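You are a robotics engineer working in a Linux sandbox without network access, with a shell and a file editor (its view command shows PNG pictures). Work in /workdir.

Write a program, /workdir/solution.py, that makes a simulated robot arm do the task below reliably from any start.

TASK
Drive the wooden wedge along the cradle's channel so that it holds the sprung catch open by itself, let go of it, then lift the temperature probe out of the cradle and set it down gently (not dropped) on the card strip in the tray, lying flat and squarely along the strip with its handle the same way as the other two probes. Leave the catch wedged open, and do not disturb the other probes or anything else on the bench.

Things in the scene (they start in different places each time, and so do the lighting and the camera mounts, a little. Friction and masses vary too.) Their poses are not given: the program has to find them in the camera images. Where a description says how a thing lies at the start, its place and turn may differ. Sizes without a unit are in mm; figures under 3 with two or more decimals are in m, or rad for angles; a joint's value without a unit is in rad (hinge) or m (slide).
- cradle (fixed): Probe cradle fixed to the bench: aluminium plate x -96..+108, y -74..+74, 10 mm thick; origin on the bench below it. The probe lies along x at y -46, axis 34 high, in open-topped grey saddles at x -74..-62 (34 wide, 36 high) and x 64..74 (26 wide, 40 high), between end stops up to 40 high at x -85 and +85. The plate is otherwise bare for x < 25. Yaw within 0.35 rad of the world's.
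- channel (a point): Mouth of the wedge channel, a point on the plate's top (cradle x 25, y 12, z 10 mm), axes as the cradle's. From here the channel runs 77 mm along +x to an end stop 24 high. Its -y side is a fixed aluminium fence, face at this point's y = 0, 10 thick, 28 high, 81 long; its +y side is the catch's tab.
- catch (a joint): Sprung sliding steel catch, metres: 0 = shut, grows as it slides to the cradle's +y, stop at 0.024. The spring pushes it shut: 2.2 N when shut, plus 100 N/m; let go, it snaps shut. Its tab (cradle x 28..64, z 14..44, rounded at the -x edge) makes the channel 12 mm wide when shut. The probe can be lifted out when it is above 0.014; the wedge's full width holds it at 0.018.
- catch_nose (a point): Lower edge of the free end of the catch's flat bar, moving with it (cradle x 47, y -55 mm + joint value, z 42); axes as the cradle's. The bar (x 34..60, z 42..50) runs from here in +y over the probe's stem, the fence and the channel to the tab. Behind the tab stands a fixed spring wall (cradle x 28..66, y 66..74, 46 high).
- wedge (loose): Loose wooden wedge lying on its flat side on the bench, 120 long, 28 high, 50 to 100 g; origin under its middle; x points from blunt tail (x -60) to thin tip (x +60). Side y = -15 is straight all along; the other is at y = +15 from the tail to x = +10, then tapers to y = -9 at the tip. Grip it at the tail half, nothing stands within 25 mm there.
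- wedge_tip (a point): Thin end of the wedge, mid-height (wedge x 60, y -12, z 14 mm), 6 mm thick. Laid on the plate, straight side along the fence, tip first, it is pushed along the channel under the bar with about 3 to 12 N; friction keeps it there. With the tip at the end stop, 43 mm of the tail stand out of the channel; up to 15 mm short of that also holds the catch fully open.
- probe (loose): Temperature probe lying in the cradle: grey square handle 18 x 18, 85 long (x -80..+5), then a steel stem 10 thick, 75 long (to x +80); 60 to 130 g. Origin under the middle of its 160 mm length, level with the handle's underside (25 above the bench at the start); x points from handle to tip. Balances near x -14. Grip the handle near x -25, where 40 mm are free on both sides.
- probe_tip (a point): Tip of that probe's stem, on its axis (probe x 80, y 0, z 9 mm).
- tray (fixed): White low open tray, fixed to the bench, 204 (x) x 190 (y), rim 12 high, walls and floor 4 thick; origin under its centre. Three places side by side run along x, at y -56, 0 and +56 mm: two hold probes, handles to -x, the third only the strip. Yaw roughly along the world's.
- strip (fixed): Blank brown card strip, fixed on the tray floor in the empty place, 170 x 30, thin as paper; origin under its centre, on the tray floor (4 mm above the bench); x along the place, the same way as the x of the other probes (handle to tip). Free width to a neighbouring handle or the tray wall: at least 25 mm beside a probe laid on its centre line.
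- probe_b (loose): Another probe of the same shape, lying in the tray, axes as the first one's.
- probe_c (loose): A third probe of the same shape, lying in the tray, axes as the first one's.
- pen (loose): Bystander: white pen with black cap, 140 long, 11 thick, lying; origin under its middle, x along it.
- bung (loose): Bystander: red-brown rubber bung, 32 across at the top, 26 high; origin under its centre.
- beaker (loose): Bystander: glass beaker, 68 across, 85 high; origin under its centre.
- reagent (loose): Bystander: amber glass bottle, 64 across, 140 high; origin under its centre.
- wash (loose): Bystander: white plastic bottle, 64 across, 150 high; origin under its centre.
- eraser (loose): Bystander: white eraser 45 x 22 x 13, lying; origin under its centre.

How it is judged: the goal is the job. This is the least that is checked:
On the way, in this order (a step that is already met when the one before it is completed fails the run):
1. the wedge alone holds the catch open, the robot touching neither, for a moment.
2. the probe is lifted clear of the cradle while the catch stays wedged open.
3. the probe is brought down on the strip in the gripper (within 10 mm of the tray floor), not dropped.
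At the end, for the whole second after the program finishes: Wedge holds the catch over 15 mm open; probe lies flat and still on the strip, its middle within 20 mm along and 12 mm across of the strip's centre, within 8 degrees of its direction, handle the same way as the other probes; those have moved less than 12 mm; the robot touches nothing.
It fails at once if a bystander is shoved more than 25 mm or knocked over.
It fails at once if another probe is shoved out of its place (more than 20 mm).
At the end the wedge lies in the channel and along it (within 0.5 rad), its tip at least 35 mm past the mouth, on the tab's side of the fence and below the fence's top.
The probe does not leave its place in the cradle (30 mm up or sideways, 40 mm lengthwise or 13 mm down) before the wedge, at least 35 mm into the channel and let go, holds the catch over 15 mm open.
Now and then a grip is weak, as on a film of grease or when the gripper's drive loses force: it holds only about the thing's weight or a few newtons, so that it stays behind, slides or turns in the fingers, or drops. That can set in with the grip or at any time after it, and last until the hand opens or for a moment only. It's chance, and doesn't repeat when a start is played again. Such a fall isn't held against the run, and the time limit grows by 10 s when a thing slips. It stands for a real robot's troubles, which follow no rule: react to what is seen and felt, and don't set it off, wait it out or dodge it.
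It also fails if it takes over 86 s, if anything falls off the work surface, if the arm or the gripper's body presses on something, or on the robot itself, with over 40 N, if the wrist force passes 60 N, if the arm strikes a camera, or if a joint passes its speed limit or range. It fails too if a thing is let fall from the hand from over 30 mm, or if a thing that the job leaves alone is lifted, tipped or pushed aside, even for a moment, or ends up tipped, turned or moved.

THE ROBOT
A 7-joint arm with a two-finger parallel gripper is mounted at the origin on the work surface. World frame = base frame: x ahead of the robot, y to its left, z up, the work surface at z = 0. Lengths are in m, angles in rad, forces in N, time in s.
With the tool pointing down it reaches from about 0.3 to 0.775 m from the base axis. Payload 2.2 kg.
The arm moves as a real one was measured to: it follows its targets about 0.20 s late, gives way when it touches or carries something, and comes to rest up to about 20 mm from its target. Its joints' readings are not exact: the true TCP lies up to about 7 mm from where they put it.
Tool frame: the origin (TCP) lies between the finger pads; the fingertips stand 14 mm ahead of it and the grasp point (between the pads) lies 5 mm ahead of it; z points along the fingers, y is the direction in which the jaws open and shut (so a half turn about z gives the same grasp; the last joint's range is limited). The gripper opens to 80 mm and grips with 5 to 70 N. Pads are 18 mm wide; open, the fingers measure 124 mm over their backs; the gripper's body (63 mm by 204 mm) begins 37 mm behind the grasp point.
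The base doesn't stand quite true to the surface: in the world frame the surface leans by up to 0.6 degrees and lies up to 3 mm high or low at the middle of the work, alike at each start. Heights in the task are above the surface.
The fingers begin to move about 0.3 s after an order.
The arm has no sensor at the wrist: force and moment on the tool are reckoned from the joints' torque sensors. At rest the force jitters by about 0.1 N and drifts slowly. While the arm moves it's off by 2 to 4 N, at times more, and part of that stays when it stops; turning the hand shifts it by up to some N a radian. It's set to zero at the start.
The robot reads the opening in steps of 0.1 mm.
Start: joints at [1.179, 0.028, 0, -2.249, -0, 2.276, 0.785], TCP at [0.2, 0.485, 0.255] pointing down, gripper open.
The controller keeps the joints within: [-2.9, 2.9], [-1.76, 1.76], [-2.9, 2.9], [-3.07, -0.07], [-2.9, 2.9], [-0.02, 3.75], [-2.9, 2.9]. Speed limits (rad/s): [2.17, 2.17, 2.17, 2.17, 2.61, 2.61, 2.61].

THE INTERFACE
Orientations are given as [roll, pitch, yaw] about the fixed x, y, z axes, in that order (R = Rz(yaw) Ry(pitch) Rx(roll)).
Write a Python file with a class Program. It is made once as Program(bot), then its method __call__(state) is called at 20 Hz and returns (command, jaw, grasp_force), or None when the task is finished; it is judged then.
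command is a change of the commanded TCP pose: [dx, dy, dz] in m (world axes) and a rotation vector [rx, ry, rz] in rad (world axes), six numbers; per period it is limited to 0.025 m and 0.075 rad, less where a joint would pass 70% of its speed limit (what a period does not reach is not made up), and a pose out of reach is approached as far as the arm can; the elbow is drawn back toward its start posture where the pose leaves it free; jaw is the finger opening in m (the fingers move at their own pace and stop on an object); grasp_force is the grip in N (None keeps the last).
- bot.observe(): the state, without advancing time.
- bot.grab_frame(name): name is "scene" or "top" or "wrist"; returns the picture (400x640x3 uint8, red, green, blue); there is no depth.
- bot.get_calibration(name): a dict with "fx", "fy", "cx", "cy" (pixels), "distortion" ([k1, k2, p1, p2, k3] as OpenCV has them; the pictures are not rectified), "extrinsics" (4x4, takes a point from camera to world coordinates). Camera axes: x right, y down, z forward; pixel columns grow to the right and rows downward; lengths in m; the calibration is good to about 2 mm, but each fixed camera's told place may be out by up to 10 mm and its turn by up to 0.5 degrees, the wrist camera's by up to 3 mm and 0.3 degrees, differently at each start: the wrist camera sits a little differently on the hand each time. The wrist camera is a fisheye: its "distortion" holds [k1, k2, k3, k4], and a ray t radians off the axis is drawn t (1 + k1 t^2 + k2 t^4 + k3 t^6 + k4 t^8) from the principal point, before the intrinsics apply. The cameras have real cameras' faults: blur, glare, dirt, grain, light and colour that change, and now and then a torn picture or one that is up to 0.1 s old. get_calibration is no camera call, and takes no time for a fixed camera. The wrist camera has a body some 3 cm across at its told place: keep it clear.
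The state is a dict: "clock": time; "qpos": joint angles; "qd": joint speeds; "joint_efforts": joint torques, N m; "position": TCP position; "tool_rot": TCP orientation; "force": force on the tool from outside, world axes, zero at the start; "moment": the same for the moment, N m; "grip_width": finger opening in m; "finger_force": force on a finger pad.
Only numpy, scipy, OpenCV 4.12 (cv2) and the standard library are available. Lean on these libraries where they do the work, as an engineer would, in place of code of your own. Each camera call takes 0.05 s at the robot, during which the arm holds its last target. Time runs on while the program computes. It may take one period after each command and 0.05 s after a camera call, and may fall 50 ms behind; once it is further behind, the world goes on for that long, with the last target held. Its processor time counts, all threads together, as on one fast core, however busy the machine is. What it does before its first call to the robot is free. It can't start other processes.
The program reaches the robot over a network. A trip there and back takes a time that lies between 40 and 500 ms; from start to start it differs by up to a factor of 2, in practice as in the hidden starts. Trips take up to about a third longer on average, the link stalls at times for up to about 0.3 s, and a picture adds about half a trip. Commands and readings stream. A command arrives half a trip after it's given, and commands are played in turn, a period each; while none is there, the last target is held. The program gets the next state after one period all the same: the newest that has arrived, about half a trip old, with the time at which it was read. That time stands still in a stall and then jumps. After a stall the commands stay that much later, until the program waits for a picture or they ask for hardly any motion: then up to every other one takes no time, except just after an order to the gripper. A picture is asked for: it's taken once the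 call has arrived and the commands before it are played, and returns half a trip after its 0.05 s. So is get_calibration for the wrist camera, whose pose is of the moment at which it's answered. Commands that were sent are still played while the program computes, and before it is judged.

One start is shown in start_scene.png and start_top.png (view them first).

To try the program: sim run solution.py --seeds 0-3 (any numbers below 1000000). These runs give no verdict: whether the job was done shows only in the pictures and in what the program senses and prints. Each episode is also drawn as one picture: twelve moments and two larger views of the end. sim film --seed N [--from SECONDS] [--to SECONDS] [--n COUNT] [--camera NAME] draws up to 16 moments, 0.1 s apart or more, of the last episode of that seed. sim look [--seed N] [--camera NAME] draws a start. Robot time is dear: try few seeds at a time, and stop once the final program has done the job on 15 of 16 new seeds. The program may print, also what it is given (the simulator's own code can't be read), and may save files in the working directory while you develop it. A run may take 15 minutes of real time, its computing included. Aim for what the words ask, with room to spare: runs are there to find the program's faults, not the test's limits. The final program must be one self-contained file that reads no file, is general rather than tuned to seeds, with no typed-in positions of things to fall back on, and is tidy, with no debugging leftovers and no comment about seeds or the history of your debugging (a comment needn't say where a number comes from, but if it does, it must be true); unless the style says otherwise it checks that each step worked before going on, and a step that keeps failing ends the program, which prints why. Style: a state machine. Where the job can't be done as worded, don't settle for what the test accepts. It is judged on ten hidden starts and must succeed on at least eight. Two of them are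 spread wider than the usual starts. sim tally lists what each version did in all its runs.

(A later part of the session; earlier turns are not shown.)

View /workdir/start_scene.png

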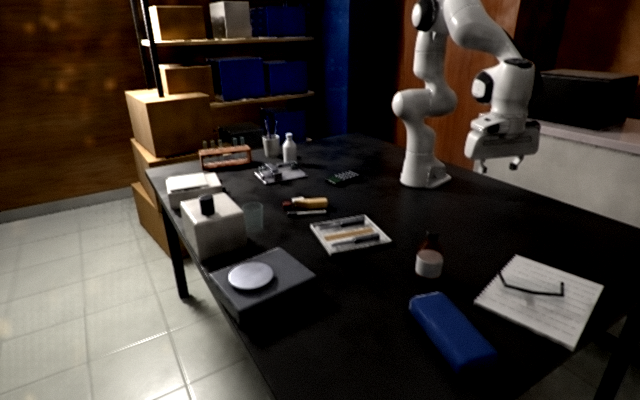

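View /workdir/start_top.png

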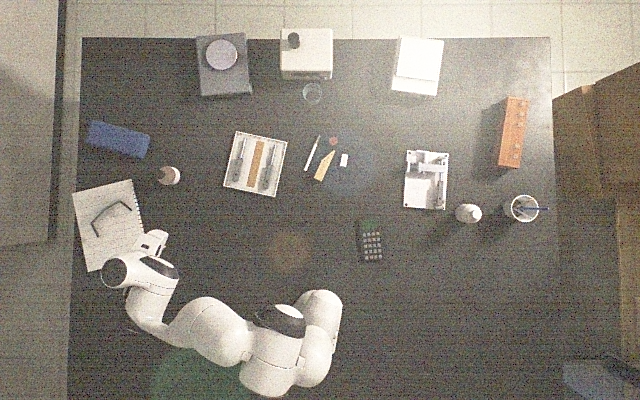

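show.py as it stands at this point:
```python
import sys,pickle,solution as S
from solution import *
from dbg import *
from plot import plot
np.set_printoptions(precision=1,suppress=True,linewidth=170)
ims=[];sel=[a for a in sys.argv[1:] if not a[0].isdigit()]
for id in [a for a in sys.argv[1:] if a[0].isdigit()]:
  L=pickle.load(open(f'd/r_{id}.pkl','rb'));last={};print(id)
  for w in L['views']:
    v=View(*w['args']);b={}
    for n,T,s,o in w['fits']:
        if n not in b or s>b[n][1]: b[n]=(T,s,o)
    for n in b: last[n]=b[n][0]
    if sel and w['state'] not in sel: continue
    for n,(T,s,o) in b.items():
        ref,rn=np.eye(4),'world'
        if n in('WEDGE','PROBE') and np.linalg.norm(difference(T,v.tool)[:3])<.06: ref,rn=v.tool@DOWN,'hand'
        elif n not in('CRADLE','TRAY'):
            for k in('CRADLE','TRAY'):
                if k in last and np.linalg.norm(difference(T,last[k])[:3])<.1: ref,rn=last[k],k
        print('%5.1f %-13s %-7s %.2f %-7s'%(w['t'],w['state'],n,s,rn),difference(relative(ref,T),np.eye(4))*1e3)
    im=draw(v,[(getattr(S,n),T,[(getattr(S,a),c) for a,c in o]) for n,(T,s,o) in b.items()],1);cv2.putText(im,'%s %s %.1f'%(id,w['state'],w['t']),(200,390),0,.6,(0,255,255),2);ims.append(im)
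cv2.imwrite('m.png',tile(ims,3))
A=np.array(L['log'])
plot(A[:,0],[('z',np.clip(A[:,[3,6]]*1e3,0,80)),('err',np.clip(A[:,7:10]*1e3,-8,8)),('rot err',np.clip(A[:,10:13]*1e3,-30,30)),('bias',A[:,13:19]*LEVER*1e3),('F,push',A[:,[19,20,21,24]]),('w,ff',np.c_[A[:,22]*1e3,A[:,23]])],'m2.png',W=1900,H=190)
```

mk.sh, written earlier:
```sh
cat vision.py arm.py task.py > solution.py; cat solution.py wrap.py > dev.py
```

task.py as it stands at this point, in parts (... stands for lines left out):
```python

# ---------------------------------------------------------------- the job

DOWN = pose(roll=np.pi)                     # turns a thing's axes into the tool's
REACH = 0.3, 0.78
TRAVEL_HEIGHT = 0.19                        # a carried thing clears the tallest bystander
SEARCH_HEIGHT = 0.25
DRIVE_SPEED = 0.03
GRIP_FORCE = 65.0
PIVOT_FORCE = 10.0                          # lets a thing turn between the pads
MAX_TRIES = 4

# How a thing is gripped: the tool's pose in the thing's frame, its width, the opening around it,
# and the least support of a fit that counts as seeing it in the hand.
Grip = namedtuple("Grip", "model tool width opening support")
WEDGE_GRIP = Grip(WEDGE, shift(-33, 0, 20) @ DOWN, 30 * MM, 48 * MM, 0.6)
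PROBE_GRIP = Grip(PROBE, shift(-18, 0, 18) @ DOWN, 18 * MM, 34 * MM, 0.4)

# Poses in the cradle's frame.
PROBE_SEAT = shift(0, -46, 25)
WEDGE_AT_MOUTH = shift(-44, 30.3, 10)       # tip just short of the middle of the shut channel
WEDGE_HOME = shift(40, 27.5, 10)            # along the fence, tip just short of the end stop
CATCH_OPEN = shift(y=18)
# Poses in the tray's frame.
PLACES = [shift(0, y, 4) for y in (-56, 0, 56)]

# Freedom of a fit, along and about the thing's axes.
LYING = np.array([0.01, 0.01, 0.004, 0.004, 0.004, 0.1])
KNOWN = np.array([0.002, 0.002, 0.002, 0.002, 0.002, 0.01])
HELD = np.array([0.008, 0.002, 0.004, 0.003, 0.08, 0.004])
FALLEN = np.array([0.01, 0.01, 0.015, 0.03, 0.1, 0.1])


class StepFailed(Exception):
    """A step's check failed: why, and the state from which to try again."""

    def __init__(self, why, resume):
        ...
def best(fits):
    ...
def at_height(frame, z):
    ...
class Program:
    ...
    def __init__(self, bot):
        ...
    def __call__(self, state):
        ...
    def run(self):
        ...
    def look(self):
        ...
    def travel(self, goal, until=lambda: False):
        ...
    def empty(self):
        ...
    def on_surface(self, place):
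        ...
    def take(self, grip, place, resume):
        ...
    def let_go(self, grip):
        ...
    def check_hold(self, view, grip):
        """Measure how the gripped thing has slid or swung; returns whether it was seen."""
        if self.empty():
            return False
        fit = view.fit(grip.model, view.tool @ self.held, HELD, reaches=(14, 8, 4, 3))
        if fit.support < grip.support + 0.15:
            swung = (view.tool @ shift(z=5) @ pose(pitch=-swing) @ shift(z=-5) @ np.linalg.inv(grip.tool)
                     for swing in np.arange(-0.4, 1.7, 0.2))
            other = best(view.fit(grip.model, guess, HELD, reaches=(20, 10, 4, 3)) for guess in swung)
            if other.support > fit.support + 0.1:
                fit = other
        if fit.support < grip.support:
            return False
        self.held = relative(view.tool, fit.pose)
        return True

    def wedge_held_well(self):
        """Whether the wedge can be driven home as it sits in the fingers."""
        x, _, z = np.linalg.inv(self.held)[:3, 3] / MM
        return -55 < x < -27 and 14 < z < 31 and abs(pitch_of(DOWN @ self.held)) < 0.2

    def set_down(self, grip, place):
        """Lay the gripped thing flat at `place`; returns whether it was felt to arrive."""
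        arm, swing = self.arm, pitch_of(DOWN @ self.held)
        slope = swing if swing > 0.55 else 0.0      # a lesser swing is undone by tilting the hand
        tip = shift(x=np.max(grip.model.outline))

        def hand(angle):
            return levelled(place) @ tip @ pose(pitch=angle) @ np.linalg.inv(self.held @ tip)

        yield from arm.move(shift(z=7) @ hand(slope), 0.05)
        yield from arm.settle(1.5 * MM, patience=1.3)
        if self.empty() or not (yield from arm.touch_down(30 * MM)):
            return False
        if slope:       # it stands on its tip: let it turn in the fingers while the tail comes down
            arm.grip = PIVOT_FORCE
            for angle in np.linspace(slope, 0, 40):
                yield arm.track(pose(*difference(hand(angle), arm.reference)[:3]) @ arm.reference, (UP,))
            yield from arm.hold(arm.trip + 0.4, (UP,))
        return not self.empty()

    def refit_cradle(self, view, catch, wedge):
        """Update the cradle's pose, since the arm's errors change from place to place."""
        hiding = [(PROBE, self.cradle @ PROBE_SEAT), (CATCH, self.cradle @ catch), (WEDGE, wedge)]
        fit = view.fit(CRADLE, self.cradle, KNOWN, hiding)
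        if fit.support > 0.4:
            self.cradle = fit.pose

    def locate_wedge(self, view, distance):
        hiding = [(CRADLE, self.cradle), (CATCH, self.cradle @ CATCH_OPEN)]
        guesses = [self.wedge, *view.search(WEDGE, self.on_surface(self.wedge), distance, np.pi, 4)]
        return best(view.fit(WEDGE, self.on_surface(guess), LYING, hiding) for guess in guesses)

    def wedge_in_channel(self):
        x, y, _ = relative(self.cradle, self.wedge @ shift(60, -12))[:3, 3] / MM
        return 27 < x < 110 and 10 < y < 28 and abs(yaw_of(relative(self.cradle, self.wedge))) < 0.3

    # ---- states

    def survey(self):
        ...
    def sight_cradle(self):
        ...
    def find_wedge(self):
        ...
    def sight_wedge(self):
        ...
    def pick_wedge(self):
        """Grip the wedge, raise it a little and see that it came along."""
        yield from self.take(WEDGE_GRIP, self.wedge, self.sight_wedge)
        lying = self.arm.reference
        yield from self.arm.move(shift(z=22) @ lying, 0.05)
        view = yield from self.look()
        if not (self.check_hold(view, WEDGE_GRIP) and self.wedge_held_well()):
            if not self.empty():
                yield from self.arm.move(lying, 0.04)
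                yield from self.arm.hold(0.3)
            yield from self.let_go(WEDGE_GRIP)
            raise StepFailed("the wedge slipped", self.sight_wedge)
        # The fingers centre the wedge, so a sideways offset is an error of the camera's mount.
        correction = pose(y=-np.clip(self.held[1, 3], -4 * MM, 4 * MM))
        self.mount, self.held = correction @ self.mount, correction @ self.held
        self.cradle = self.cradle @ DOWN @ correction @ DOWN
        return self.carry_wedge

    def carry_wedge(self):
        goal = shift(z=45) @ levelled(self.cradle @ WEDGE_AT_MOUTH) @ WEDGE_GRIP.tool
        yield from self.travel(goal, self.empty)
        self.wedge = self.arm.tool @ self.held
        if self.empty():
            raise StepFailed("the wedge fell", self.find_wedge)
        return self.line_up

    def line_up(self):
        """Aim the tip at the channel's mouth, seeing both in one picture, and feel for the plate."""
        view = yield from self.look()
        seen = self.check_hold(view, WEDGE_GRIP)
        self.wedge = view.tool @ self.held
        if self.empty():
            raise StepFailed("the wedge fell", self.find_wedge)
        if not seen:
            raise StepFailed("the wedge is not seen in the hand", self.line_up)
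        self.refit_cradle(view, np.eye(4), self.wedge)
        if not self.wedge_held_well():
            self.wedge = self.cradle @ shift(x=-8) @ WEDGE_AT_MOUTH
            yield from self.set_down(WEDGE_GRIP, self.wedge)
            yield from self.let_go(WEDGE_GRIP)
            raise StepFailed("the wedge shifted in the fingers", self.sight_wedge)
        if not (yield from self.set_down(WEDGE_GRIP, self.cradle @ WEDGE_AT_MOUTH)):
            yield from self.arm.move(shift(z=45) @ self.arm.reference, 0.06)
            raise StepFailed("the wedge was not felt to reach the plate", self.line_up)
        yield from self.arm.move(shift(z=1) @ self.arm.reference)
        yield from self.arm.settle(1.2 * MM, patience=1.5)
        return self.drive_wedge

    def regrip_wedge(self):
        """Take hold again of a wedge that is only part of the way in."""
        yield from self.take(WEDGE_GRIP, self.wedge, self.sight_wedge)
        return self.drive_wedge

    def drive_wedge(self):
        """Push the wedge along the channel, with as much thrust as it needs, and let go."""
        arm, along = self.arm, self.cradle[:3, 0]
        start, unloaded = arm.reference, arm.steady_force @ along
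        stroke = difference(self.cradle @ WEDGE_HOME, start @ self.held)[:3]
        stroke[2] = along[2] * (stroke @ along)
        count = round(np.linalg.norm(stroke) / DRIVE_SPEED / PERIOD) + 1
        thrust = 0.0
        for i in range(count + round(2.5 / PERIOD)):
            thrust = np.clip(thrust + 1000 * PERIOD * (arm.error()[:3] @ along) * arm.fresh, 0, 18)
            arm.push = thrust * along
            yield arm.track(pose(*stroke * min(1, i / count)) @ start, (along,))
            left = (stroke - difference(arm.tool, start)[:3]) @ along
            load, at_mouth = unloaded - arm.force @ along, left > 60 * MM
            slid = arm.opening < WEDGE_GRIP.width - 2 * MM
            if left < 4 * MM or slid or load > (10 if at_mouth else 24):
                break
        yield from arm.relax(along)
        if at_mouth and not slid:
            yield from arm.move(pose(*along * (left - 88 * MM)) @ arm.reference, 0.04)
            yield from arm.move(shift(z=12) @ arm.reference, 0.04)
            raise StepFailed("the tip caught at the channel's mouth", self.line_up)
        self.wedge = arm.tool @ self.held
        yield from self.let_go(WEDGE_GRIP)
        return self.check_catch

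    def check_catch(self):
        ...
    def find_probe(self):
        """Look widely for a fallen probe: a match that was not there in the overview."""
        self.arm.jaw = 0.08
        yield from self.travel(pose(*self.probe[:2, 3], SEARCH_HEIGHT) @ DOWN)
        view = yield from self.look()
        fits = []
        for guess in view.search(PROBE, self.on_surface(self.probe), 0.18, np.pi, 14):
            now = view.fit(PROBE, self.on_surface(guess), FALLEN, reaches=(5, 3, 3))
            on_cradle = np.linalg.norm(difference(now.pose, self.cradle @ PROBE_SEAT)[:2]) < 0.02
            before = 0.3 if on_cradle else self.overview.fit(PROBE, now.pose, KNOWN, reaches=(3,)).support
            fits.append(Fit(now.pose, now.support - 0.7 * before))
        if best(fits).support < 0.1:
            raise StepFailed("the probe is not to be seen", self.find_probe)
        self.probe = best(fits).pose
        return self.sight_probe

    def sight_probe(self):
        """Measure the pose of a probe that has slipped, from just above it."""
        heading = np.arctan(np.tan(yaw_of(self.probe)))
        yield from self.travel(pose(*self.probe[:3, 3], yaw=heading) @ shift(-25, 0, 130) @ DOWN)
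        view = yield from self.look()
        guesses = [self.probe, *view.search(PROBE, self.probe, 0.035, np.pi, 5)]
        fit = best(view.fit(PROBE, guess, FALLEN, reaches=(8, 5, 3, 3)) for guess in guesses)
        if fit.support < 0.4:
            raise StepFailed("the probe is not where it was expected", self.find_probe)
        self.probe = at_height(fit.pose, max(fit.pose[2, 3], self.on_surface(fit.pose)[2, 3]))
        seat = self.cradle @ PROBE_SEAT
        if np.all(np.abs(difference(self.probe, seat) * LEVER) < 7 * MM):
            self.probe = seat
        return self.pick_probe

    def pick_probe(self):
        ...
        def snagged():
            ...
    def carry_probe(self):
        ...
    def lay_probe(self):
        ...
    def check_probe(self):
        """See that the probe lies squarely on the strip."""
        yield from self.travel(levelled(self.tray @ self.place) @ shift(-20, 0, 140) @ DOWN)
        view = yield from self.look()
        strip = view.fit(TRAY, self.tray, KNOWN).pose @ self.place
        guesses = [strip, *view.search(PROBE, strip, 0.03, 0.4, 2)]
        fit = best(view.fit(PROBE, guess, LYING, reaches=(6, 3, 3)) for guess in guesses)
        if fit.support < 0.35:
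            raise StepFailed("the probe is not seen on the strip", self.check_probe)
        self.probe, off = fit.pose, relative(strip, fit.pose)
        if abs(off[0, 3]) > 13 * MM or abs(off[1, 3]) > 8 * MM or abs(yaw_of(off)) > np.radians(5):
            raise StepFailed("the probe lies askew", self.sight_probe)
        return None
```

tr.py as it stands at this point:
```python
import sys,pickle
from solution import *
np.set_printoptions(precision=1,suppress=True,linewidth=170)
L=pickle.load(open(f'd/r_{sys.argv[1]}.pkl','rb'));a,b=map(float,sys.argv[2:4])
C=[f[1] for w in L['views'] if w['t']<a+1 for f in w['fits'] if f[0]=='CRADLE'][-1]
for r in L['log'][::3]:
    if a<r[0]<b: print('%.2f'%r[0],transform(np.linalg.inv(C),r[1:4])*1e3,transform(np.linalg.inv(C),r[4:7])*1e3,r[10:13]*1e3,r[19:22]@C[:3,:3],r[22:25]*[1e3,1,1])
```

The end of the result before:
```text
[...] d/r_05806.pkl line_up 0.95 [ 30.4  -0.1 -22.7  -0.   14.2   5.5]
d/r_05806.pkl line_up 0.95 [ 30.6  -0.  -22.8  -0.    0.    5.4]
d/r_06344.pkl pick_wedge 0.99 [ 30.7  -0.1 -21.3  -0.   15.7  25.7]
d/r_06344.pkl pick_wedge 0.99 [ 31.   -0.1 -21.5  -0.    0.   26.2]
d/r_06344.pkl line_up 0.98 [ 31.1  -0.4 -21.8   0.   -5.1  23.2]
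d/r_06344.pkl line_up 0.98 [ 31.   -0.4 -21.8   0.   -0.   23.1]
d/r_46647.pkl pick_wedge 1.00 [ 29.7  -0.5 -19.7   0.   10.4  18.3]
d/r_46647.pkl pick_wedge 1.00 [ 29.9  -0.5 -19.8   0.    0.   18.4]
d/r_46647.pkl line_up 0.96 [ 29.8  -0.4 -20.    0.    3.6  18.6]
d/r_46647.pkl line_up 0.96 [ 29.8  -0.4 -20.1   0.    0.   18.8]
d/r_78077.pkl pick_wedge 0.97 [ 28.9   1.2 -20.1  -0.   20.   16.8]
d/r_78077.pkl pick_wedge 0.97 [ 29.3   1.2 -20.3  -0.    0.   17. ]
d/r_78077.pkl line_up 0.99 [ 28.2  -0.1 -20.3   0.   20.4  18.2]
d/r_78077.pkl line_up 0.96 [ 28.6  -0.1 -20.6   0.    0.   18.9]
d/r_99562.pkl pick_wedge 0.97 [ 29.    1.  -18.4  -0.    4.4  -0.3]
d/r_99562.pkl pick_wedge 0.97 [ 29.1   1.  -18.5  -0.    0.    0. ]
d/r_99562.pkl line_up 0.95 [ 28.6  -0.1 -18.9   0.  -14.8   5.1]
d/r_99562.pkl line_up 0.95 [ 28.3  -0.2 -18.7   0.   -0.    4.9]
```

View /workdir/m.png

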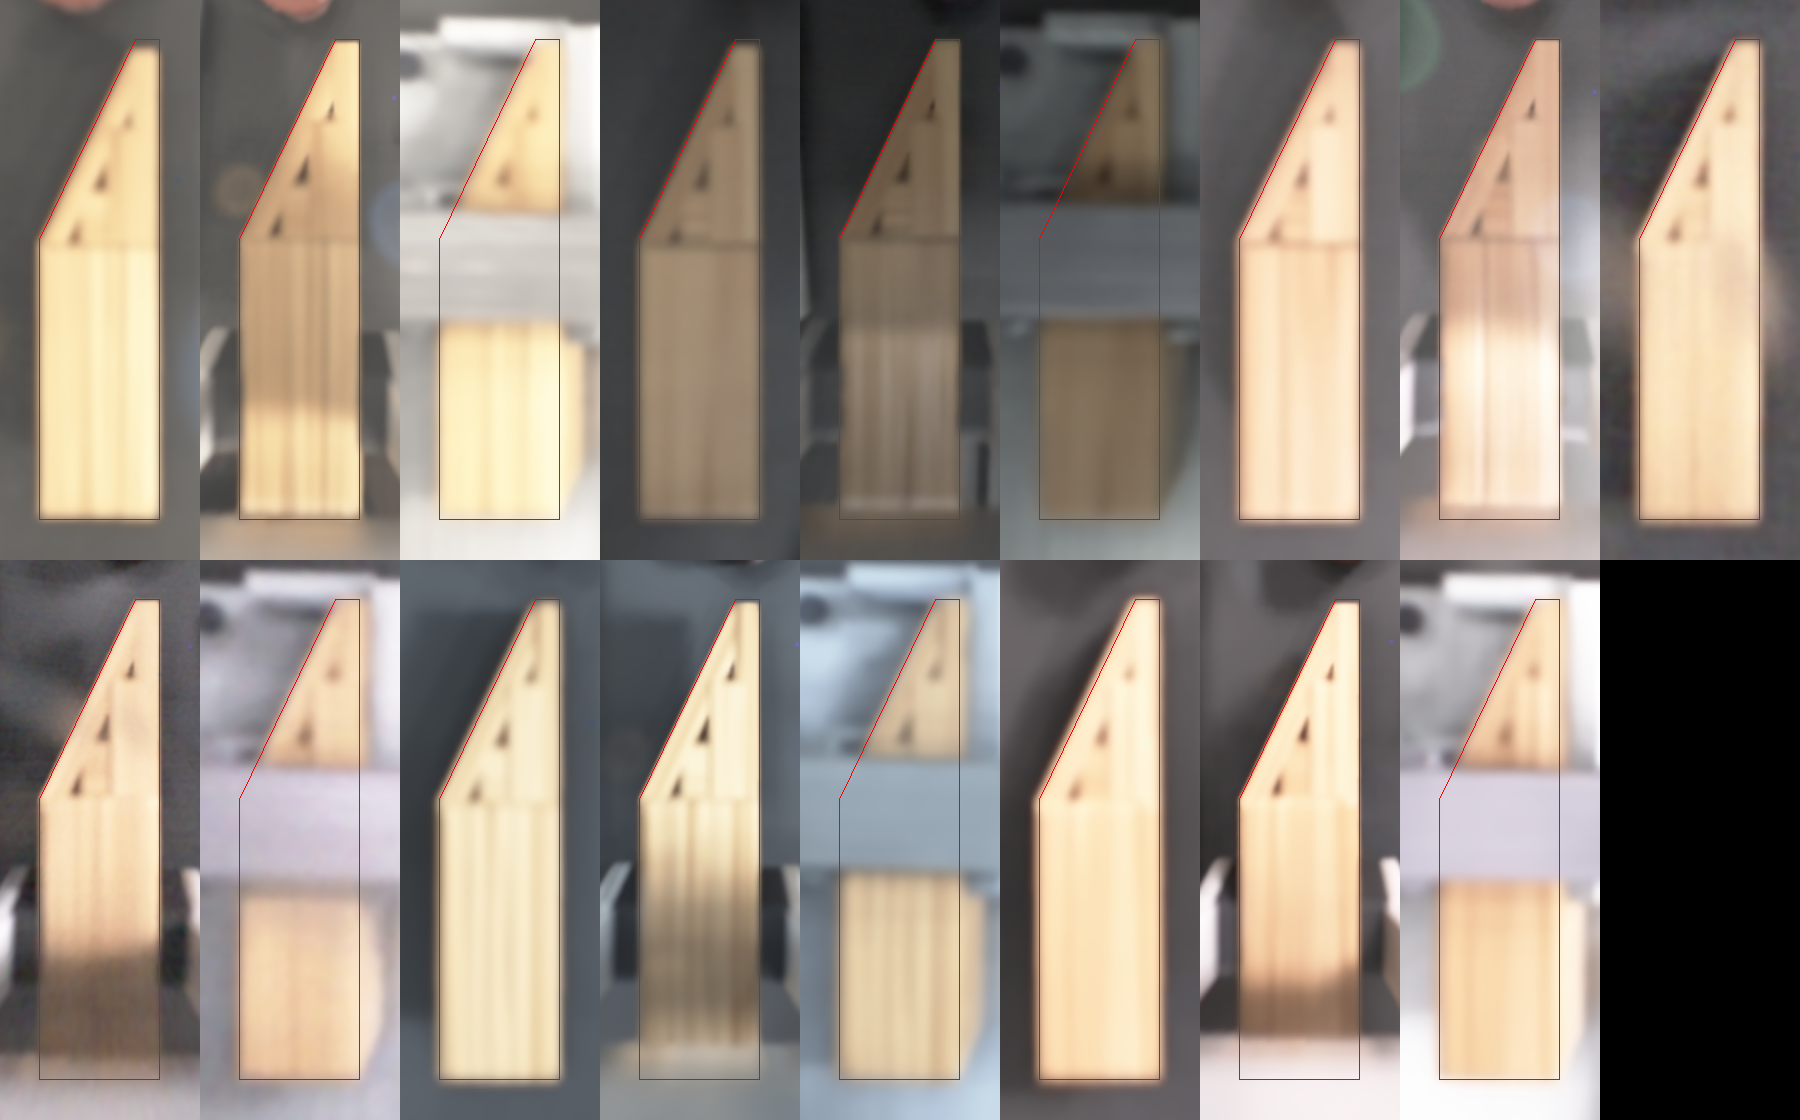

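```bash
cd /workdir; sed -i "s/f\[0\]=='CRADLE'/f[0]==(sys.argv[4:] or ['CRADLE'])[0]/" tr.py; python3 tr.py 99562 46 52 TRAY | awk 'NR%2'; python3 - <<'E'
s=open('task.py').read()
def rep(a,b):
    global s
    assert a in s,a
    s=s.replace(a,b)
rep("HELD = np.array([0.008, 0.002, 0.004, 0.003, 0.08, 0.004])","HELD = np.array([0.008, 0.003, 0.004, 0.001, 0.001, 0.03])\nSWUNG = np.array([0.008, 0.003, 0.006, 0.001, 0.1, 0.03])")
rep("shift(-33, 0, 20)","shift(-36, 0, 20)");rep("shift(-18, 0, 18)","shift(-20, 0, 18)");rep("x < -27","x < -25")
rep('opening support")','opening support noise")');rep("MM, 0.6)","MM, 0.6, 0.045)");rep("MM, 0.4)","MM, 0.4, 0.1)")
rep("# and the least support of a fit that counts as seeing it in the hand.","# the least support of a fit that counts as seeing it in the hand, and the noise of its pitch there.")
rep("view.tool @ self.held, HELD, reaches=(14","view.tool @ self.held, SWUNG, reaches=(14");rep("guess, HELD, reaches","guess, SWUNG, reaches")
rep("""            return False
        self.held = relative(view.tool, fit.pose)""","""            return False
        if abs(pitch_of(relative(view.tool @ self.held, fit.pose))) < grip.noise:
            fit = view.fit(grip.model, view.tool @ self.held, HELD, reaches=(14, 8, 4, 3))
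        self.held = relative(view.tool, fit.pose)""")
rep("np.clip(self.held[1, 3], -4","np.clip(np.linalg.inv(self.held)[1, 3], -4")
rep("def set_down(self, grip, place):","def set_down(self, grip, place):")
rep("slope = swing if swing > 0.55 else 0.0      # a lesser swing is undone by tilting the hand","hanging = swing > 0.55                      # a lesser swing is undone by tilting the hand")
rep("hand(slope), 0.05","hand(swing if hanging else TIP_FIRST), 0.05");rep("if slope:       #","if hanging:     #");rep("linspace(slope,","linspace(swing,")
rep("MAX_TRIES = 4","TIP_FIRST = 0.01                            # rad; keeps the wedge's tip down, below the bar\nMAX_TRIES = 4")
a=s.index("    def line_up");b=s.index("    def regrip_wedge")
s=s[:a]+'''    def lower_wedge(self):
        """Check the hold and bring the wedge down on the plate, before the channel's mouth."""
        yield from self.sight_both()
        if not self.wedge_held_well():
            self.wedge = self.cradle @ shift(x=-8) @ WEDGE_AT_MOUTH
            yield from self.set_down(WEDGE_GRIP, self.wedge)
            yield from self.let_go(WEDGE_GRIP)
            raise StepFailed("the wedge shifted in the fingers", self.sight_wedge)
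        if not (yield from self.set_down(WEDGE_GRIP, self.cradle @ WEDGE_AT_MOUTH)):
            yield from self.arm.move(shift(z=45) @ self.arm.reference, 0.06)
            raise StepFailed("the wedge was not felt to reach the plate", self.lower_wedge)
        return self.line_up

    def line_up(self):
        """Aim the tip at the middle of the mouth, seeing both in one picture."""
        yield from self.sight_both()
        if not self.wedge_held_well() or abs(pitch_of(self.wedge)) > 0.06:
            yield from self.let_go(WEDGE_GRIP)
            raise StepFailed("the wedge shifted in the fingers", self.sight_wedge)
        miss = relative(self.cradle @ WEDGE_AT_MOUTH, self.wedge @ shift(x=60))[1, 3]
        if abs(miss) > 0.7 * MM:
            across = self.cradle[:3, 1]
            miss += difference(self.arm.reference, self.arm.tool)[:3] @ across
            yield from self.arm.move(pose(*across * -miss) @ self.arm.reference, 0.01)
            yield from self.arm.hold(0.3, (UP,))
        return self.drive_wedge

'''+s[b:]
rep('''            raise StepFailed("the wedge fell", self.find_wedge)
        return self.line_up''','''            raise StepFailed("the wedge fell", self.find_wedge)
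        return self.lower_wedge''')
rep("    def locate_wedge",'''    def sight_both(self):
        """Measure the gripped wedge and the cradle below it in one picture."""
        for _ in range(MAX_TRIES):
            view = yield from self.look()
            seen = self.check_hold(view, WEDGE_GRIP)
            self.wedge = view.tool @ self.held
            if self.empty():
                raise StepFailed("the wedge fell", self.find_wedge)
            if seen:
                return self.refit_cradle(view, np.eye(4), self.wedge)
        yield from self.arm.touch_down(60 * MM)
        yield from self.let_go(WEDGE_GRIP)
        raise StepFailed("the wedge is not seen in the hand", self.sight_wedge)

    def locate_wedge''')
rep("""            arm.push = thrust * along
            yield arm.track(pose(*stroke * min(1, i / count)) @ start, (along,))""","""            arm.push = thrust * along - PRESS_FORCE * UP
            yield arm.track(pose(*stroke * min(1, i / count) ** 1.4) @ start, (along, UP))""")
rep("DRIVE_SPEED = 0.03","DRIVE_SPEED = 0.026\nPRESS_FORCE = 2.0                           # keeps the wedge on the plate while it is driven")
rep("""channel's mouth", self.line_up)""","""channel's mouth", self.lower_wedge)""")
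rep("    def wedge_in_channel",'''    def fit_probe(self, view, guess, freedom):
        """Fit the probe, refusing a "handle" that is brown or is just the tray's white floor."""
        fit = view.fit(PROBE, guess, freedom, reaches=(7, 4, 3, 3))
        patch = level_grid(-0.07, 0, -0.028, 0.029, 14 * MM, 4 * MM)
        colours = np.median(view.sample(view.project(transform(fit.pose, patch)))[0], axis=0)
        handle, white = colours[len(colours) // 2], colours[np.argmax(colours[:, 2])]
        in_tray = np.all(np.abs(relative(self.tray, fit.pose)[:2, 3]) < 0.095)
        brown = (handle / (white + 1)) @ BROWN > 0.15
        if brown or (in_tray and handle.sum() > 0.93 * white.sum()):
            return Fit(fit.pose, 0.0)
        return fit

    def wedge_in_channel''')
rep("view.fit(PROBE, self.on_surface(guess), FALLEN, reaches=(5, 3, 3))","self.fit_probe(view, self.on_surface(guess), FALLEN)")
rep("view.fit(PROBE, guess, FALLEN, reaches=(8, 5, 3, 3))","self.fit_probe(view, guess, FALLEN)")
rep("""        guesses = [strip, *view.search(PROBE, strip, 0.03, 0.4, 2)]
        fit = best(view.fit(PROBE, guess, LYING, reaches=(6, 3, 3)) for guess in guesses)
""","""        fit = view.fit(PROBE, self.probe, LYING, reaches=(6, 4, 3, 3))
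        if fit.support < 0.5:
            fit = best([fit] + [self.fit_probe(view, guess, LYING)
                                for guess in view.search(PROBE, strip, 0.03, 0.4, 3)])
""")
open('task.py','w').write(s)
E
sh mk.sh; sim run dev.py --seeds 9-12 | grep -v drawn| tee o.txt; python3 show.py $(grep -oP 'id \K\d+' o.txt)  lower_wedge line_up check_catch lay_probe check_probe; python3 show.py $(grep -oP 'id \K\d+' o.txt)   line_up check_catch check_probe >/dev/null
```

View /workdir/m.png

View /workdir/m2.png

```text
46.02 [ -7.9 -27.4 140.1] [-15.8 -54.3  59.6] [-4.3  9.8  6.7] [-1.1  4.7 -0.6] [17.5 65.   0. ]
46.31 [-16.9 -41.6  92.1] [-16.5 -56.3  53.4] [-5.8  3.3  7.3] [-1.3  6.1 -2.2] [17.5 65.   0. ]
46.62 [-20.7 -53.1  54.2] [-16.5 -56.3  53.4] [-2.7 -3.9  6.5] [-1.5  6.5 -1.5] [17.5 65.   0. ]
46.89 [-16.7 -54.6  53. ] [-16.5 -56.3  53.4] [-0.6  0.4  4.7] [-1.7  7.  -2. ] [17.5 65.   0. ]
47.66 [-15.4 -56.3  54.4] [-17.  -54.5  42.7] [-0.1  5.1 -2.7] [-1.8  7.1 -1.6] [17.5 65.   0. ]
47.95 [-14.9 -55.7  53.7] [-17.8 -52.   28.5] [-2.  11.3 -1.4] [-2.5  7.3  0.8] [17.5 65.   0. ]
48.27 [-17.3 -54.   37.9] [-17.8 -52.   28.5] [-2.3 11.6  5.1] [-2.2  4.4 -2.9] [17.5 65.   0. ]
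48.57 [-19.1 -51.8  28.3] [-17.8 -52.   28.5] [-4.2 -4.7  1.1] [-1.9  6.3 -2.5] [17.5 65.   0. ]
48.87 [-17.8 -52.4  29.3] [-17.8 -52.   25.5] [-0.  -2.5 -2.2] [-2.3  3.9 -1.4] [17.5 65.   0. ]
49.16 [-17.2 -52.7  29.3] [-17.8 -52.   21.9] [ 2.2 -0.4 -2.2] [-3.2  4.9 -1.2] [17.5 65.   0. ]
49.47 [-17.5 -51.9  25.6] [-17.8 -52.   18.3] [ 0.1  1.1 -1.4] [-1.3  7.7 -2.2] [17.5 65.   0. ]
49.73 [-17.6 -51.9  24.2] [-17.8 -52.   14.7] [-0.5  2.4 -0.2] [-1.5  8.1  1.3] [17.5 65.   0. ]
50.01 [-17.6 -51.8  23.8] [-17.8 -52.   24.2] [ 1.5  0.9 -1.5] [-0.8  7.6  2.5] [17.5 65.   0. ]
50.36 [-16.9 -52.2  24.3] [-17.8 -52.   24.2] [ 5.1 -1.  -2.5] [-3.   6.4 -0.9] [17.5 65.   0. ]
50.63 [-16.9 -52.2  24.4] [-17.8 -52.   24.2] [ 4.  -0.4 -1.9] [-2.   6.  -0.5] [17.5 65.   0. ]
50.98 [-16.8 -53.1  24.9] [-17.8 -52.   24.2] [-4.3  7.3  4.4] [-3.1  5.3 -1.6] [33.5  0.   0. ]
51.27 [-16.7 -53.   25. ] [-17.8 -52.   28. ] [-4.4  6.2  2.4] [-2.6  5.6 -1. ] [34.  0.  0.]
51.57 [-16.3 -52.3  25.1] [-17.8 -52.   51.1] [-1.1  2.  -2.2] [-2.1  6.3 -1.8] [34.  0.  0.]
51.86 [-15.3 -52.9  28.8] [-17.8 -52.   68.7] [ 2.7  2.3 -3.7] [-0.6  6.3 -0.2] [34.  0.  0.]
seed 9: ran (55.03 s, 0.94 s of it while the program computed)
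  peaks (forces smoothed over 0.04 s; joint_speed as a share of its limit): {'wrist_N': 7.37, 'joint_speed': 0.38}
  printed:
    id 06344 trip 0.17
    done: the catch is wedged open and the probe lies on the strip
    survey@0.4 sight_cradle@3.4 sight_wedge@6.6 pick_wedge@9.9 carry_wedge@15.9 lower_wedge@19.5 line_up@23.9 drive_wedge@24.9 check_catch@30.7 pick_probe@32.6 carry_probe@38.8 lay_probe@44.6 check_probe@51.8
seed 10: ran (54.98 s, 0.97 s of it while the program computed)
  peaks (forces smoothed over 0.04 s; joint_speed as a share of its limit): {'wrist_N': 5.12, 'joint_speed': 0.38}
  printed:
    id 29505 trip 0.18
    done: the catch is wedged open and the probe lies on the strip
    survey@0.4 sight_cradle@3.6 sight_wedge@6.7 pick_wedge@10.2 carry_wedge@16.5 lower_wedge@19.7 line_up@23.7 drive_wedge@24.9 check_catch@30.9 pick_probe@33.1 carry_probe@39.5 lay_probe@44.0 check_probe@51.1
seed 11: ran (53.99 s, 0.87 s of it while the program computed)
  peaks (forces smoothed over 0.04 s; joint_speed as a share of its limit): {'wrist_N': 5.98, 'joint_speed': 0.43}
  printed:
    id 97063 trip 0.22
    done: the catch is wedged open and the probe lies on the strip
    survey@0.5 sight_cradle@3.5 sight_wedge@6.1 pick_wedge@9.4 carry_wedge@15.8 lower_wedge@19.3 line_up@23.8 drive_wedge@25.1 check_catch@30.9 pick_probe@32.9 carry_probe@38.9 lay_probe@43.7 check_probe@50.4
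seed 12: ran (52.43 s, 0.92 s of it while the program computed)
  peaks (forces smoothed over 0.04 s; joint_speed as a share of its limit): {'wrist_N': 4.83, 'joint_speed': 0.36}
  printed:
    id 58563 trip 0.18
    done: the catch is wedged open and the probe lies on the strip
    survey@0.4 sight_cradle@3.6 sight_wedge@6.3 pick_wedge@9.1 carry_wedge@15.2 lower_wedge@18.1 line_up@22.4 drive_wedge@23.5 check_catch@29.6 pick_probe@31.8 carry_probe@37.6 lay_probe@42.5 check_probe@49.0
4 run
06344
 20.9 lower_wedge   WEDGE   0.98 hand    [ 34.2   1.2 -22.8   0.4  -0.1  29. ]
 20.9 lower_wedge   CRADLE  0.79 world   [ 474.3 -356.4    4.    -2.7   -1.3  181.4]
 24.4 line_up       WEDGE   0.95 hand    [ 34.3   1.1 -23.1   0.4  -3.8  29.1]
 24.4 line_up       CRADLE  0.78 world   [ 476.3 -355.7    4.8   -3.    -1.1  181. ]
 32.6 check_catch   CRADLE  0.89 world   [ 475.2 -357.     1.7   -3.5   -0.9  182.8]
 32.6 check_catch   WEDGE   0.95 CRADLE  [40.5 28.   9.7  3.5  0.6  5.8]
 32.6 check_catch   CATCH   0.74 CRADLE  [ -0.3  16.6  -0.   -0.   -0.  -10. ]
 46.4 lay_probe     PROBE   0.79 hand    [ 18.5  -0.3 -21.1  -7.9 -15.   -4.8]
 46.4 lay_probe     STRIP   0.99 TRAY    [ -1.3 -54.4   3.5  -0.    0.    2.1]
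 53.6 check_probe   TRAY    1.00 world   [618.4 333.6   3.4  -2.2  -5.9 275.6]
 53.6 check_probe   PROBE   0.72 TRAY    [  4.3 -52.8   7.3   0.2   0.7 -13.5]
29505
 20.7 lower_wedge   WEDGE   0.99 hand    [ 33.5  -0.  -20.5  -0.2  -1.    4.1]
 20.7 lower_wedge   CRADLE  0.81 world   [ 561.6  210.5    1.8   -1.4   -3.9 -252.9]
 24.4 line_up       WEDGE   0.99 hand    [ 33.7   0.1 -21.2  -0.2   2.5   0. ]
 24.4 line_up       CRADLE  0.68 world   [ 561.   209.     1.3   -1.5   -3.9 -259.8]
 33.1 check_catch   CRADLE  0.86 world   [ 562.1  208.7    0.3   -1.8   -5.  -260.3]
 33.1 check_catch   WEDGE   0.92 CRADLE  [40.4 28.2  8.8  1.1  5.1 17.3]
 33.1 check_catch   CATCH   0.58 CRADLE  [-0.6 17.5  0.2  0.  -0.  -3.3]
 46.3 lay_probe     PROBE   0.72 hand    [ 20.5   1.6 -19.1  -2.2   6.1  -7.4]
 46.3 lay_probe     STRIP   0.99 TRAY    [  2.2 -52.5   3.5  -0.    0.1   3. ]
 53.6 check_probe   TRAY    0.97 world   [ 571.9 -291.9    1.3   -2.1    2.1  221.7]
 53.6 check_probe   PROBE   0.69 TRAY    [ -0.9 -51.5   7.    1.   -0.4   3.9]
97063
 20.6 lower_wedge   WEDGE   0.99 hand    [ 34.6   0.3 -19.3  -0.3  -0.5  22.6]
 20.6 lower_wedge   CRADLE  0.87 world   [ 468.8  173.1    2.5   -1.4   -3.8 -336.9]
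 24.5 line_up       WEDGE   0.99 hand    [ 34.8   0.4 -19.6  -0.4   8.3  19.4]
 24.5 line_up       CRADLE  0.76 world   [ 467.5  171.5    1.8   -1.4   -3.6 -342.9]
 32.9 check_catch   CRADLE  0.89 world   [ 469.3  169.8   -0.    -1.8   -4.7 -345. ]
 32.9 check_catch   WEDGE   0.98 CRADLE  [38.3 27.7 10.1  0.9  4.9  9.8]
 32.9 check_catch   CATCH   0.75 CRADLE  [-0.5 17.7  0.6  0.  -0.  -0.5]
 45.8 lay_probe     PROBE   0.78 hand    [ 18.7  -0.  -15.8  -1.1 127.9  15.2]
 45.8 lay_probe     STRIP   0.59 TRAY    [ 0.4 60.6  5.   0.  -0.1  4.3]
 52.6 check_probe   TRAY    0.95 world   [ 530.4 -356.8    4.     1.2   -2.8 -277.2]
 52.6 check_probe   PROBE   0.65 TRAY    [-0.2 58.8  5.1  0.3  0.3  2.9]
58563
 19.4 lower_wedge   WEDGE   0.97 hand    [ 34.3   0.6 -21.8  -0.1   0.8  20.5]
 19.4 lower_wedge   CRADLE  0.87 world   [ 508.9 -194.7    4.7   -1.9   -1.7 -233.7]
 23.1 line_up       WEDGE   0.81 hand    [ 34.1   0.5 -21.4  -0.1   0.8  22. ]
 23.1 line_up       CRADLE  0.76 world   [ 509.1 -195.8    5.7   -1.7   -2.  -235.9]
 31.8 check_catch   CRADLE  0.88 world   [ 508.9 -196.1    3.1   -2.1   -2.4 -238. ]
 31.8 check_catch   WEDGE   0.93 CRADLE  [40.5 27.3 10.6  1.9  2.6 10.5]
 31.8 check_catch   CATCH   0.66 CRADLE  [-0.3 18.9  0.9 -0.  -0.  -3.3]
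 44.3 lay_probe     PROBE   0.63 hand    [ 17.6   1.6 -18.2  -1.2  -1.7   0.8]
 44.3 lay_probe     STRIP   0.89 TRAY    [  0.5 -56.1   3.6  -0.    0.    1.5]
 51.0 check_probe   TRAY    0.99 world   [ 601.7  320.6    4.3   -0.2   -3.6 -288.5]
 51.0 check_probe   PROBE   0.59 TRAY    [  5.4 -53.6   7.   -0.3   0.9 -26.9]
```

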